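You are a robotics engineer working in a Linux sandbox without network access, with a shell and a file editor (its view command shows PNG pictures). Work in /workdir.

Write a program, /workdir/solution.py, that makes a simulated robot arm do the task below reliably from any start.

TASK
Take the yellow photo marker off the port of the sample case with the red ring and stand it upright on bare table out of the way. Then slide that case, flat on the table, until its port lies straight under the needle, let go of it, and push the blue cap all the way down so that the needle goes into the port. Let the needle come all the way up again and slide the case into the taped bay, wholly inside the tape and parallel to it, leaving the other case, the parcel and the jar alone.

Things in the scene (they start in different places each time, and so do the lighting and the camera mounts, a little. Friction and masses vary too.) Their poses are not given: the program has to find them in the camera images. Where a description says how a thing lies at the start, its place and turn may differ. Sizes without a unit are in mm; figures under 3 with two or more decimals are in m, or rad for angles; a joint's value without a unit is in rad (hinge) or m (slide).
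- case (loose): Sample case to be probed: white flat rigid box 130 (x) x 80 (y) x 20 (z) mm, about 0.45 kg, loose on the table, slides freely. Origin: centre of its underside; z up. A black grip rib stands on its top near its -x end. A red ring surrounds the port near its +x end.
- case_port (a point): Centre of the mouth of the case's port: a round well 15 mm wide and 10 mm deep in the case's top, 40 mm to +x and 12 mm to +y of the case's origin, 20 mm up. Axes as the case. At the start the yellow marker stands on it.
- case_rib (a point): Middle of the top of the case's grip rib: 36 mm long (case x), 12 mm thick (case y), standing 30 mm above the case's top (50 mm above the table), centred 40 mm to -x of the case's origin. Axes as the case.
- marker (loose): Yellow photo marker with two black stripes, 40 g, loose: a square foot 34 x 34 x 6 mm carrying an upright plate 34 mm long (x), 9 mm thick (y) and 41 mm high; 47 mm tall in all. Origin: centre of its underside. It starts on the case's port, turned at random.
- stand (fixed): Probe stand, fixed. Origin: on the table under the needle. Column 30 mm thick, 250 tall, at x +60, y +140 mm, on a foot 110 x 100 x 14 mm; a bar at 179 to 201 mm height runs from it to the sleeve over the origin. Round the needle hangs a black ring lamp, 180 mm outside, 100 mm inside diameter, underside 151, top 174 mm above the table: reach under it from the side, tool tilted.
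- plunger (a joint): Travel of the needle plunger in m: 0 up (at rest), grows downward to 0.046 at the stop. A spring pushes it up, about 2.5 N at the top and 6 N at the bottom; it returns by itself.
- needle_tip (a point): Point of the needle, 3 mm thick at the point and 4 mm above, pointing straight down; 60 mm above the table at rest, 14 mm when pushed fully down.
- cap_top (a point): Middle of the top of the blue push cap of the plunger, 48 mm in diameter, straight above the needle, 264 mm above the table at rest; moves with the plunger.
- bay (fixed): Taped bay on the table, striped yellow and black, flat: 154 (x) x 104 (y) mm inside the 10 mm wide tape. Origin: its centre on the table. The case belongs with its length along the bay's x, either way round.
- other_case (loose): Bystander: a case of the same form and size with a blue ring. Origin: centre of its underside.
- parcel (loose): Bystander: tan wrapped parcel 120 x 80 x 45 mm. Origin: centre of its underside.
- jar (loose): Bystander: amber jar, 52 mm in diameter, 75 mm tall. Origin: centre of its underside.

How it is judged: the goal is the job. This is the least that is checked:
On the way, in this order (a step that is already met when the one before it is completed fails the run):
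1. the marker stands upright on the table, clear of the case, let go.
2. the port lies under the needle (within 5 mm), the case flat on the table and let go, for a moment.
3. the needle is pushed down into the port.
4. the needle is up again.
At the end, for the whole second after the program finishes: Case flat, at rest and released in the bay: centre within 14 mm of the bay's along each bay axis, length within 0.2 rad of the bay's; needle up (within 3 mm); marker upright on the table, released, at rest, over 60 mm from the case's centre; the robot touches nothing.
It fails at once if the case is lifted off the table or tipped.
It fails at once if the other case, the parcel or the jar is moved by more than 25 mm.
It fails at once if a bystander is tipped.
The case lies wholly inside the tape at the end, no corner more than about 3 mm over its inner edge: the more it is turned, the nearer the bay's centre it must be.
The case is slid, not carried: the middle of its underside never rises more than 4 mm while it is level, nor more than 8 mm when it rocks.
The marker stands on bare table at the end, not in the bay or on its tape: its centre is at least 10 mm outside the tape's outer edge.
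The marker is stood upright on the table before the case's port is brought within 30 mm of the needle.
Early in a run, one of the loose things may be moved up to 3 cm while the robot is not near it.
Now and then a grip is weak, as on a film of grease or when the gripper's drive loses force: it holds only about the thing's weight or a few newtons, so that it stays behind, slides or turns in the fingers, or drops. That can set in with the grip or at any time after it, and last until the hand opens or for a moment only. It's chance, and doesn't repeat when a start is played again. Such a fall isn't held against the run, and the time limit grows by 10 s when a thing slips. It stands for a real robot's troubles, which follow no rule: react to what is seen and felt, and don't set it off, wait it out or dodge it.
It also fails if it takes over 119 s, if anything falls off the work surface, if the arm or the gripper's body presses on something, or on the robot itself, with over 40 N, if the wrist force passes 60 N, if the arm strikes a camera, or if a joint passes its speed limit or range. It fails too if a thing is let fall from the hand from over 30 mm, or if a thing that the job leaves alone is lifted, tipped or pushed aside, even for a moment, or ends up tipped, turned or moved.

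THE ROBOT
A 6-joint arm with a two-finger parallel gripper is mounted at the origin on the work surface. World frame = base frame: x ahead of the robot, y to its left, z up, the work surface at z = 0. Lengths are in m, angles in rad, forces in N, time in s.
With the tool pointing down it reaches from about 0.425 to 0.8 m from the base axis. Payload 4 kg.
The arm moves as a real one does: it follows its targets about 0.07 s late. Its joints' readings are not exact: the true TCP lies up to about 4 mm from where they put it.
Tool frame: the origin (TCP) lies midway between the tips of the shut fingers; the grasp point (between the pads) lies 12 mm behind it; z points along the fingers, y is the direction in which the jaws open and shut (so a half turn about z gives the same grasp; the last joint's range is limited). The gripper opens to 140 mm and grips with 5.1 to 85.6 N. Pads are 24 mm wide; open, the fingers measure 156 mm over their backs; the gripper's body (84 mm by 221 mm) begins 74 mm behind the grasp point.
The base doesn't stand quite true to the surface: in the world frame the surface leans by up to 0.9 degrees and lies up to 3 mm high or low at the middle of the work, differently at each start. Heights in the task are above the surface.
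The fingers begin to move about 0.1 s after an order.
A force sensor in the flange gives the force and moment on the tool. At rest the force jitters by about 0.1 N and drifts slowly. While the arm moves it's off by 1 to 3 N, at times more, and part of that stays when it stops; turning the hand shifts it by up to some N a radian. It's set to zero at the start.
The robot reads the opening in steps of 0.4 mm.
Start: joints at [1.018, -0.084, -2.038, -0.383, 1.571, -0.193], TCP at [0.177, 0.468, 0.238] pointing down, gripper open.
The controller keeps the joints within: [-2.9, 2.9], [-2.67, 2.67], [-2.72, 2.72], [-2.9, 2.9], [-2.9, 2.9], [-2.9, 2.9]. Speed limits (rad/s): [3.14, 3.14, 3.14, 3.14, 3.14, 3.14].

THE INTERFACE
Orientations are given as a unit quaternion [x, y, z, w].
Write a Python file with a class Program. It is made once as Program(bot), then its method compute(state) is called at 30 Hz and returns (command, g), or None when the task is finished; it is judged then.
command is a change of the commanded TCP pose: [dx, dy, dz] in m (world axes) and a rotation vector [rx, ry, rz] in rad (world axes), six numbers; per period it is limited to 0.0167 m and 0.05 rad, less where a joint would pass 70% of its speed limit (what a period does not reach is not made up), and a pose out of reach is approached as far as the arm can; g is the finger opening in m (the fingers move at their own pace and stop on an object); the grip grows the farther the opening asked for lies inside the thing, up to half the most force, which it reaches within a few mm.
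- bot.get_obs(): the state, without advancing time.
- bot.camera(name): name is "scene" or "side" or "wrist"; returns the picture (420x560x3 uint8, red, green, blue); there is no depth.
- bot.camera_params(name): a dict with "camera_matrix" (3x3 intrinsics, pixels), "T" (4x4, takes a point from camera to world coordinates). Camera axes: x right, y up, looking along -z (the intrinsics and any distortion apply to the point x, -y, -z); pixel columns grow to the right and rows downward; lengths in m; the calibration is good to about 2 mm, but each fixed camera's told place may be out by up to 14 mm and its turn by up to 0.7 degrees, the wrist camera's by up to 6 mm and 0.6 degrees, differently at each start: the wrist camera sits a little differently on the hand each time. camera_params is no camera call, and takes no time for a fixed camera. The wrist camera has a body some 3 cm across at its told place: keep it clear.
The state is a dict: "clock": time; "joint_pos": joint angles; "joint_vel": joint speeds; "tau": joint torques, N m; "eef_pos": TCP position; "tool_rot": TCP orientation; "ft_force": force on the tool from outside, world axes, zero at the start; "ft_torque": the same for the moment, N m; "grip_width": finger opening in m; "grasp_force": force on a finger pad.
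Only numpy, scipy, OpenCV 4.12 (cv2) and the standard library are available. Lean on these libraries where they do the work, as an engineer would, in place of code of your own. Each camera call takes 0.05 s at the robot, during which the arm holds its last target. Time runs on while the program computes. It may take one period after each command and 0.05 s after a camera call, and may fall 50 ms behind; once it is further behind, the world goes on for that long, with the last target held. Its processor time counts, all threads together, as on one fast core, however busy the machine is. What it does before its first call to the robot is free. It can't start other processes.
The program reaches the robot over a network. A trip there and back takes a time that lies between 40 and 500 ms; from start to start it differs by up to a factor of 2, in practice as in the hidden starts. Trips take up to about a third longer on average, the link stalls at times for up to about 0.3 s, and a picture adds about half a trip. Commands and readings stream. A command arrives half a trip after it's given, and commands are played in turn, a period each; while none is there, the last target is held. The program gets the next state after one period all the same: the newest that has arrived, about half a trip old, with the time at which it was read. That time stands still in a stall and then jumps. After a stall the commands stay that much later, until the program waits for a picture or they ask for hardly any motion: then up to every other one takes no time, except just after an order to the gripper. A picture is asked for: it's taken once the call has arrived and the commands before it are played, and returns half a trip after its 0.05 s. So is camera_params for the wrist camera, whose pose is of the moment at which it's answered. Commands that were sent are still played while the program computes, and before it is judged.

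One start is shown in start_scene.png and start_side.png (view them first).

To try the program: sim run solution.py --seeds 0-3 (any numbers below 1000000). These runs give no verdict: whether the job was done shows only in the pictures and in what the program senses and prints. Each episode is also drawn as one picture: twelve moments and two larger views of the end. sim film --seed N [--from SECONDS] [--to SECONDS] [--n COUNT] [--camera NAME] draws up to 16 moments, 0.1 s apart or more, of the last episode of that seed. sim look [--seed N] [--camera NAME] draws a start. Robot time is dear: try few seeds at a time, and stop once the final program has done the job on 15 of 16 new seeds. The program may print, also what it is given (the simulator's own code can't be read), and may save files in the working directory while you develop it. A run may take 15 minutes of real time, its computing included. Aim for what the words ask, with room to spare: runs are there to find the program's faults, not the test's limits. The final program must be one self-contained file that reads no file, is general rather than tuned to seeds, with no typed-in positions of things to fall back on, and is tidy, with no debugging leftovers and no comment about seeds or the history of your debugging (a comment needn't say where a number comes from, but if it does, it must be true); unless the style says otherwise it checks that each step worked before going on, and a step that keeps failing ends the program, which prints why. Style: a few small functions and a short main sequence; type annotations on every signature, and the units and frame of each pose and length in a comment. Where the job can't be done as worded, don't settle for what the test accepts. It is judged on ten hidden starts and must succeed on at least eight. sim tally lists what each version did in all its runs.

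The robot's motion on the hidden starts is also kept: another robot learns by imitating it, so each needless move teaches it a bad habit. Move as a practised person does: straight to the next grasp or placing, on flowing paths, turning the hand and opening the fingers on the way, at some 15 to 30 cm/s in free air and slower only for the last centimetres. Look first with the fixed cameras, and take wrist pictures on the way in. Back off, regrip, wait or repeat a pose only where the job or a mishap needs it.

View /workdir/start_scene.png

View /workdir/start_side.png

```bash
cd /workdir; ls -la; sim --help; sim run --help; sim look --help; sim film --help; nproc; python3 -V
```

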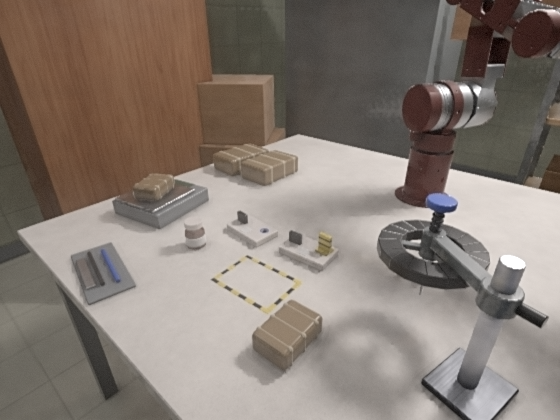

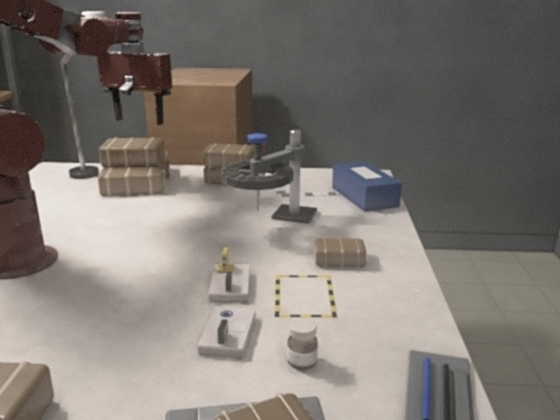

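```text
total 604
drwxr-xr-x  3 agent agent   4096 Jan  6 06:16 .
drwxr-xr-x 23 root  root    4096 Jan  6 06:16 ..
drwxr-xr-x  2 agent agent   4096 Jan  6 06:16 pics
-rw-r--r--  1 agent agent 300193 Jan  1  1970 start_scene.png
-rw-r--r--  1 agent agent 299303 Jan  1  1970 start_side.png
usage: sim [-h] {run,look,film,tally} ...

positional arguments:
  {run,look,film,tally}

options:
  -h, --help            show this help message and exit
usage: sim run [-h] [--seeds SEEDS] [--film] program

positional arguments:
  program

options:
  -h, --help     show this help message and exit
  --seeds SEEDS
  --film
usage: sim look [-h] [--seed SEED] [--camera CAMERA]

options:
  -h, --help       show this help message and exit
  --seed SEED
  --camera CAMERA
usage: sim film [-h] [--seed SEED] [--from START] [--to STOP] [--n N]
                [--camera CAMERA]

options:
  -h, --help       show this help message and exit
  --seed SEED
  --from START
  --to STOP
  --n N
  --camera CAMERA
4
Python 3.13.15
```

```bash
cd /workdir; for s in 0 1 2 3 4 5; do for c in scene side wrist; do sim look --seed $s --camera $c; done; done; ls pics; sim tally; python3 -c "import matplotlib; print(matplotlib.__version__)"; pip list 2>/dev/null
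```

```text
picture: /workdir/pics/look_1.png
picture: /workdir/pics/look_2.png
picture: /workdir/pics/look_3.png
picture: /workdir/pics/look_4.png
picture: /workdir/pics/look_5.png
picture: /workdir/pics/look_6.png
picture: /workdir/pics/look_7.png
picture: /workdir/pics/look_8.png
picture: /workdir/pics/look_9.png
picture: /workdir/pics/look_10.png
picture: /workdir/pics/look_11.png
picture: /workdir/pics/look_12.png
picture: /workdir/pics/look_13.png
picture: /workdir/pics/look_14.png
picture: /workdir/pics/look_15.png
picture: /workdir/pics/look_16.png
picture: /workdir/pics/look_17.png
picture: /workdir/pics/look_18.png
look_1.png
look_10.png
look_11.png
look_12.png
look_13.png
look_14.png
look_15.png
look_16.png
look_17.png
look_18.png
look_2.png
look_3.png
look_4.png
look_5.png
look_6.png
look_7.png
look_8.png
look_9.png
no runs yet
Traceback (most recent call last):
  File "<string>", line 1, in <module>
    import matplotlib; print(matplotlib.__version__)
    ^^^^^^^^^^^^^^^^^
ModuleNotFoundError: No module named 'matplotlib'
```

```bash
cd /workdir; python3 -c "
import cv2,numpy as np
ims=[cv2.imread(f'pics/look_{i}.png') for i in range(1,19)]
print([i.shape for i in ims])
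for k in range(2):
  cv2.imwrite(f'm{k}.png',np.vstack([np.hstack(ims[k*9+r*3:k*9+r*3+3]) for r in range(3)]))
"
```

View /workdir/m0.png

View /workdir/m1.png

```text
[(420, 560, 3), (420, 560, 3), (420, 560, 3), (420, 560, 3), (420, 560, 3), (420, 560, 3), (420, 560, 3), (420, 560, 3), (420, 560, 3), (420, 560, 3), (420, 560, 3), (420, 560, 3), (420, 560, 3), (420, 560, 3), (420, 560, 3), (420, 560, 3), (420, 560, 3), (420, 560, 3)]
```

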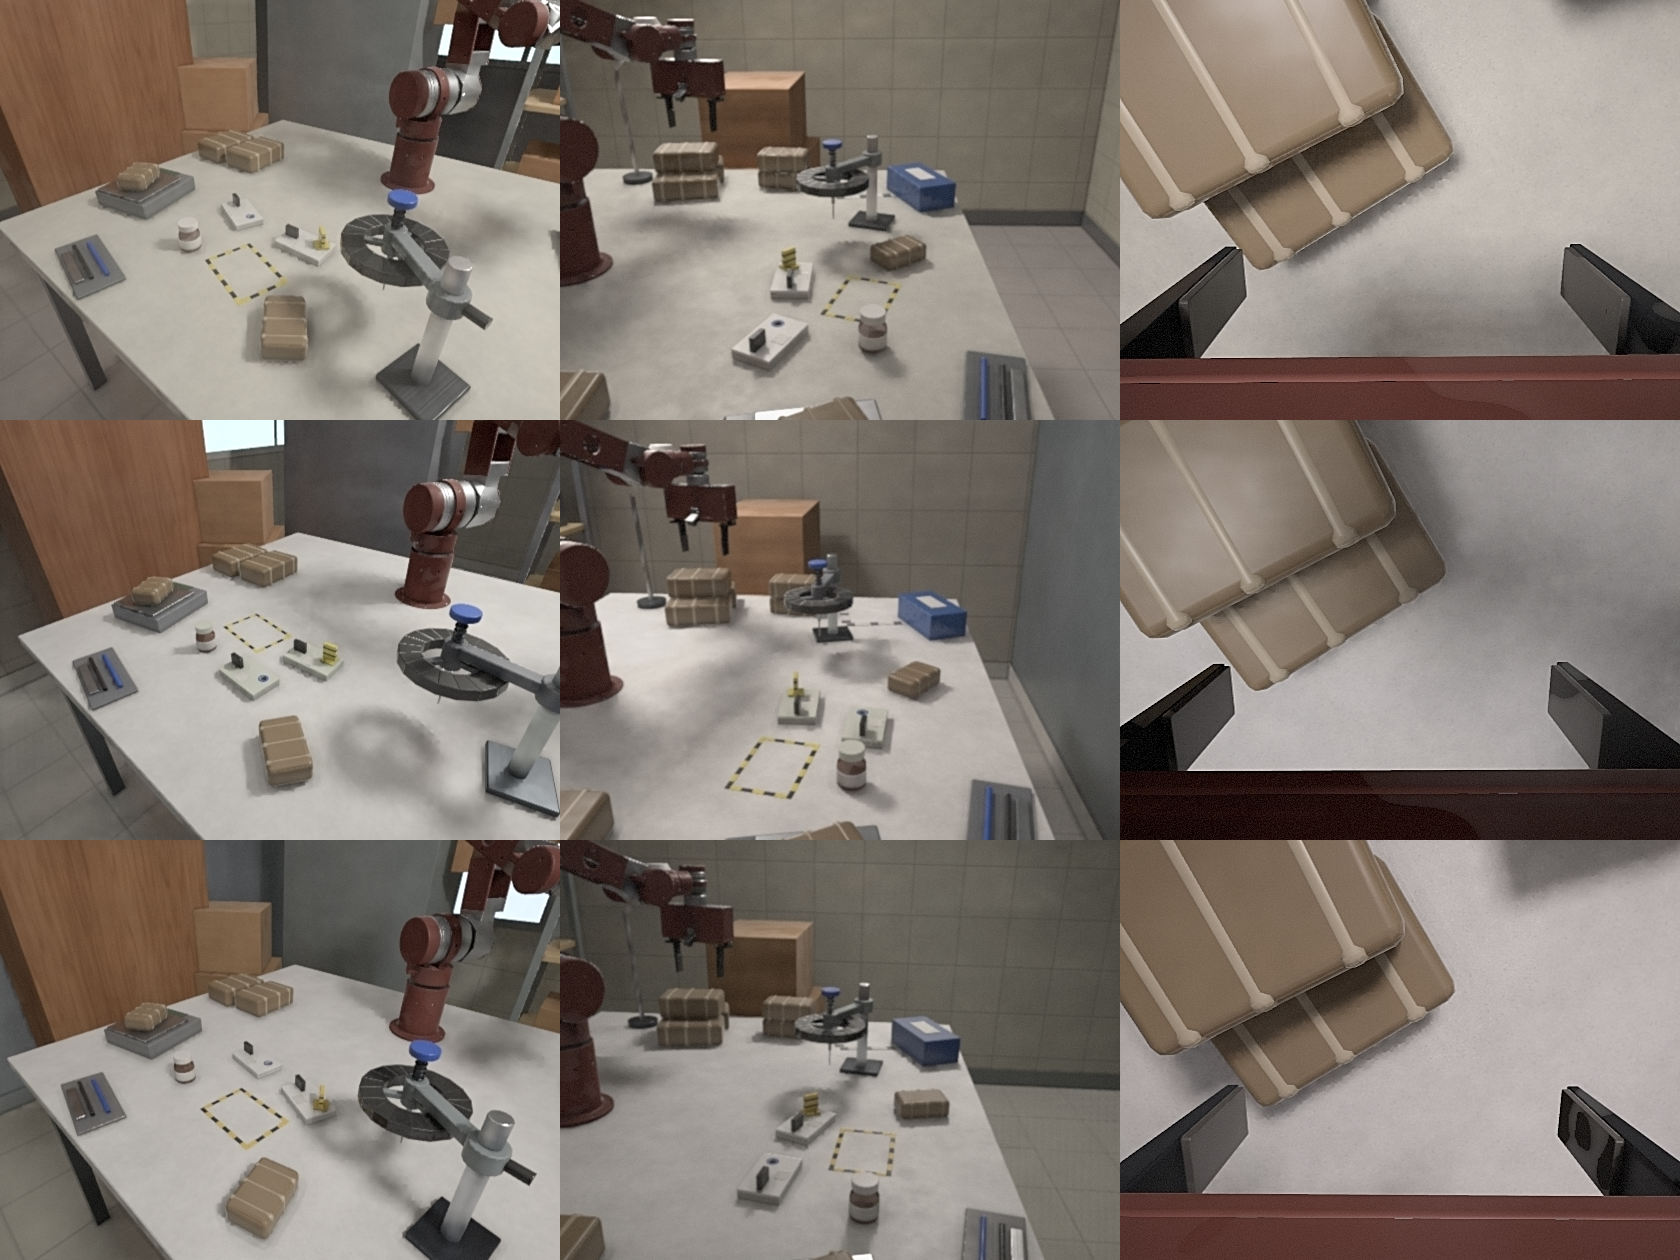

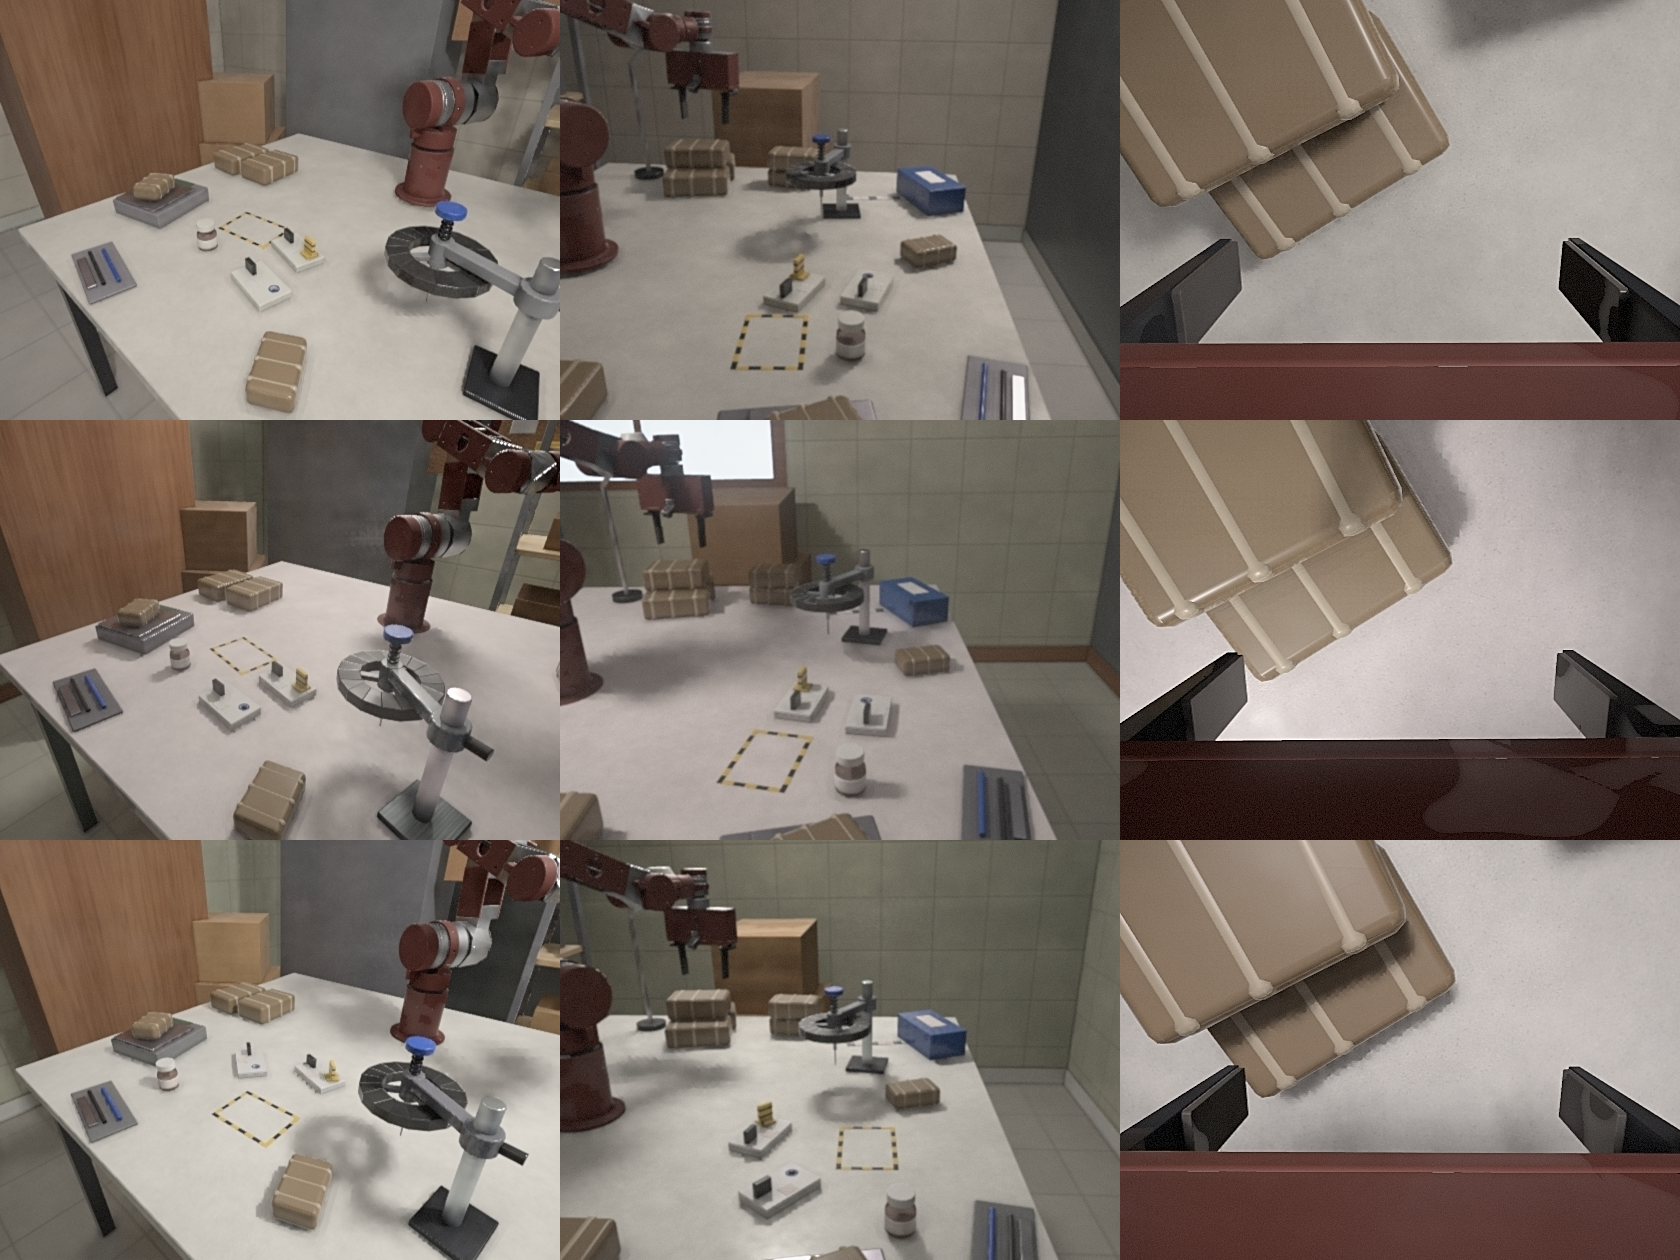

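```bash
cd /workdir; mkdir -p dev data; cat > dev/probe0.py <<'E'
import numpy as np, pickle, time, os
np.set_printoptions(precision=4,suppress=True)
class Program:
    def __init__(s,bot):
        s.bot=bot
    def compute(s,st):
        b=s.bot; d={'st':st}
        print(st)
        for n in ('scene','side','wrist'):
            p=b.camera_params(n); print(n,p, b.get_obs()['clock'])
            d[n]=(b.camera(n),p); print(b.get_obs()['clock'])
        k=len(os.listdir('/workdir/data'))
        pickle.dump(d,open(f'/workdir/data/start_{time.time():.3f}.pkl','wb'))
        return None
E
sim run dev/probe0.py --seeds 0-1; ls data
```

```text
seed 0: ran (2.8 s)
  peaks (forces smoothed over 0.04 s; joint_speed as a share of its limit): {'wrist_N': 0.08, 'joint_speed': 0.0}
  printed:
    {'clock': 0.0, 'joint_pos': array([ 1.0175, -0.0838, -2.0472, -0.3786,  1.5709, -0.1925]), 'joint_vel': array([-0.0009, -0.0001, -0.0013, -0.0013, -0.002 ,  0.    ]), 'tau': array([  0.0008, -26.1513,  25.7196,  -6.086 ,  -0.0201,   0.0086]), 'eef_pos': array([0.174 , 0.4638, 0.2326]), 'tool_rot': array([ 0.8225,  0.5688, -0.0064,  0.0028]), 'ft_force': array([0., 0., 0.]), 'ft_torque': array([-0.    , -0.0005,  0.0003]), 'grasp_force': 0.0, 'grip_width': 0.14052499999999998}
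    scene {'camera_matrix': array([[343.9743,   0.    , 280.4111],
           [  0.    , 343.9743, 209.8046],
           [  0.    ,   0.    ,   1.    ]]), 'T': array([[-0.6184, -0.3966,  0.6784,  1.1142],
           [ 0.7856, -0.3348,  0.5204,  0.309 ],
           [ 0.0208,  0.8548,  0.5186,  0.5405],
           [ 0.    ,  0.    ,  0.    ,  1.    ]])} 0.0
    0.2667
    side {'camera_matrix': array([[547.9115,   0.    , 279.833 ],
           [  0.    , 547.9115, 212.8122],
           [  0.    ,   0.    ,   1.    ]]), 'T': array([[ 0.9988,  0.0008,  0.0496,  0.6927],
           [ 0.0461,  0.3579, -0.9326, -1.1352],
           [-0.0185,  0.9338,  0.3574,  0.5805],
           [ 0.    ,  0.    ,  0.    ,  1.    ]])} 0.2667
    0.7083
    wrist {'camera_matrix': array([[431.7006,   0.    , 281.1672],
           [  0.    , 431.7006, 203.3611],
           [  0.    ,   0.    ,   1.    ]]), 'T': array([[ 0.9359,  0.3401,  0.0921,  0.201 ],
           [-0.3523,  0.9058,  0.2353,  0.5323],
           [-0.0035, -0.2527,  0.9675,  0.4129],
           [ 0.    ,  0.    ,  0.    ,  1.    ]])} 0.9667
    1.3833
seed 1: ran (2.82 s)
  peaks (forces smoothed over 0.04 s; joint_speed as a share of its limit): {'wrist_N': 0.1, 'joint_speed': 0.0}
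  printed:
    {'clock': 0.0, 'joint_pos': array([ 1.0177, -0.0792, -2.038 , -0.3786,  1.5709, -0.1925]), 'joint_vel': array([-0.0003, -0.0001,  0.    , -0.0003,  0.0011,  0.0013]), 'tau': array([ -0.3127, -23.5161,  27.7873,  -6.1159,  -0.0056,   0.02  ]), 'eef_pos': array([0.1756, 0.4665, 0.2351]), 'tool_rot': array([ 0.8224,  0.5688, -0.0043,  0.0018]), 'ft_force': array([0., 0., 0.]), 'ft_torque': array([0.0059, 0.0039, 0.0022]), 'grasp_force': 0.0, 'grip_width': 0.14052499999999998}
    scene {'camera_matrix': array([[343.9743,   0.    , 280.4111],
           [  0.    , 343.9743, 209.8046],
           [  0.    ,   0.    ,   1.    ]]), 'T': array([[-0.6622, -0.4015,  0.6327,  1.1082],
           [ 0.7493, -0.3447,  0.5655,  0.3371],
           [-0.0089,  0.8485,  0.5291,  0.5214],
           [ 0.    ,  0.    ,  0.    ,  1.    ]])} 0.0
    0.2833
    side {'camera_matrix': array([[547.9115,   0.    , 279.833 ],
           [  0.    , 547.9115, 212.8122],
           [  0.    ,   0.    ,   1.    ]]), 'T': array([[ 0.997 , -0.0051,  0.0774,  0.7165],
           [ 0.0741,  0.3555, -0.9317, -1.1333],
           [-0.0227,  0.9347,  0.3548,  0.5835],
           [ 0.    ,  0.    ,  0.    ,  1.    ]])} 0.2833
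    0.675
    wrist {'camera_matrix': array([[431.7006,   0.    , 281.1672],
           [  0.    , 431.7006, 203.3611],
           [  0.    ,   0.    ,   1.    ]]), 'T': array([[ 0.9359,  0.3406,  0.0897,  0.2022],
           [-0.3522,  0.9069,  0.2314,  0.5344],
           [-0.0026, -0.2482,  0.9687,  0.4158],
           [ 0.    ,  0.    ,  0.    ,  1.    ]])} 0.9417
    1.4083
2 run
start_1799216281.224.pkl
start_1799216281.283.pkl
```

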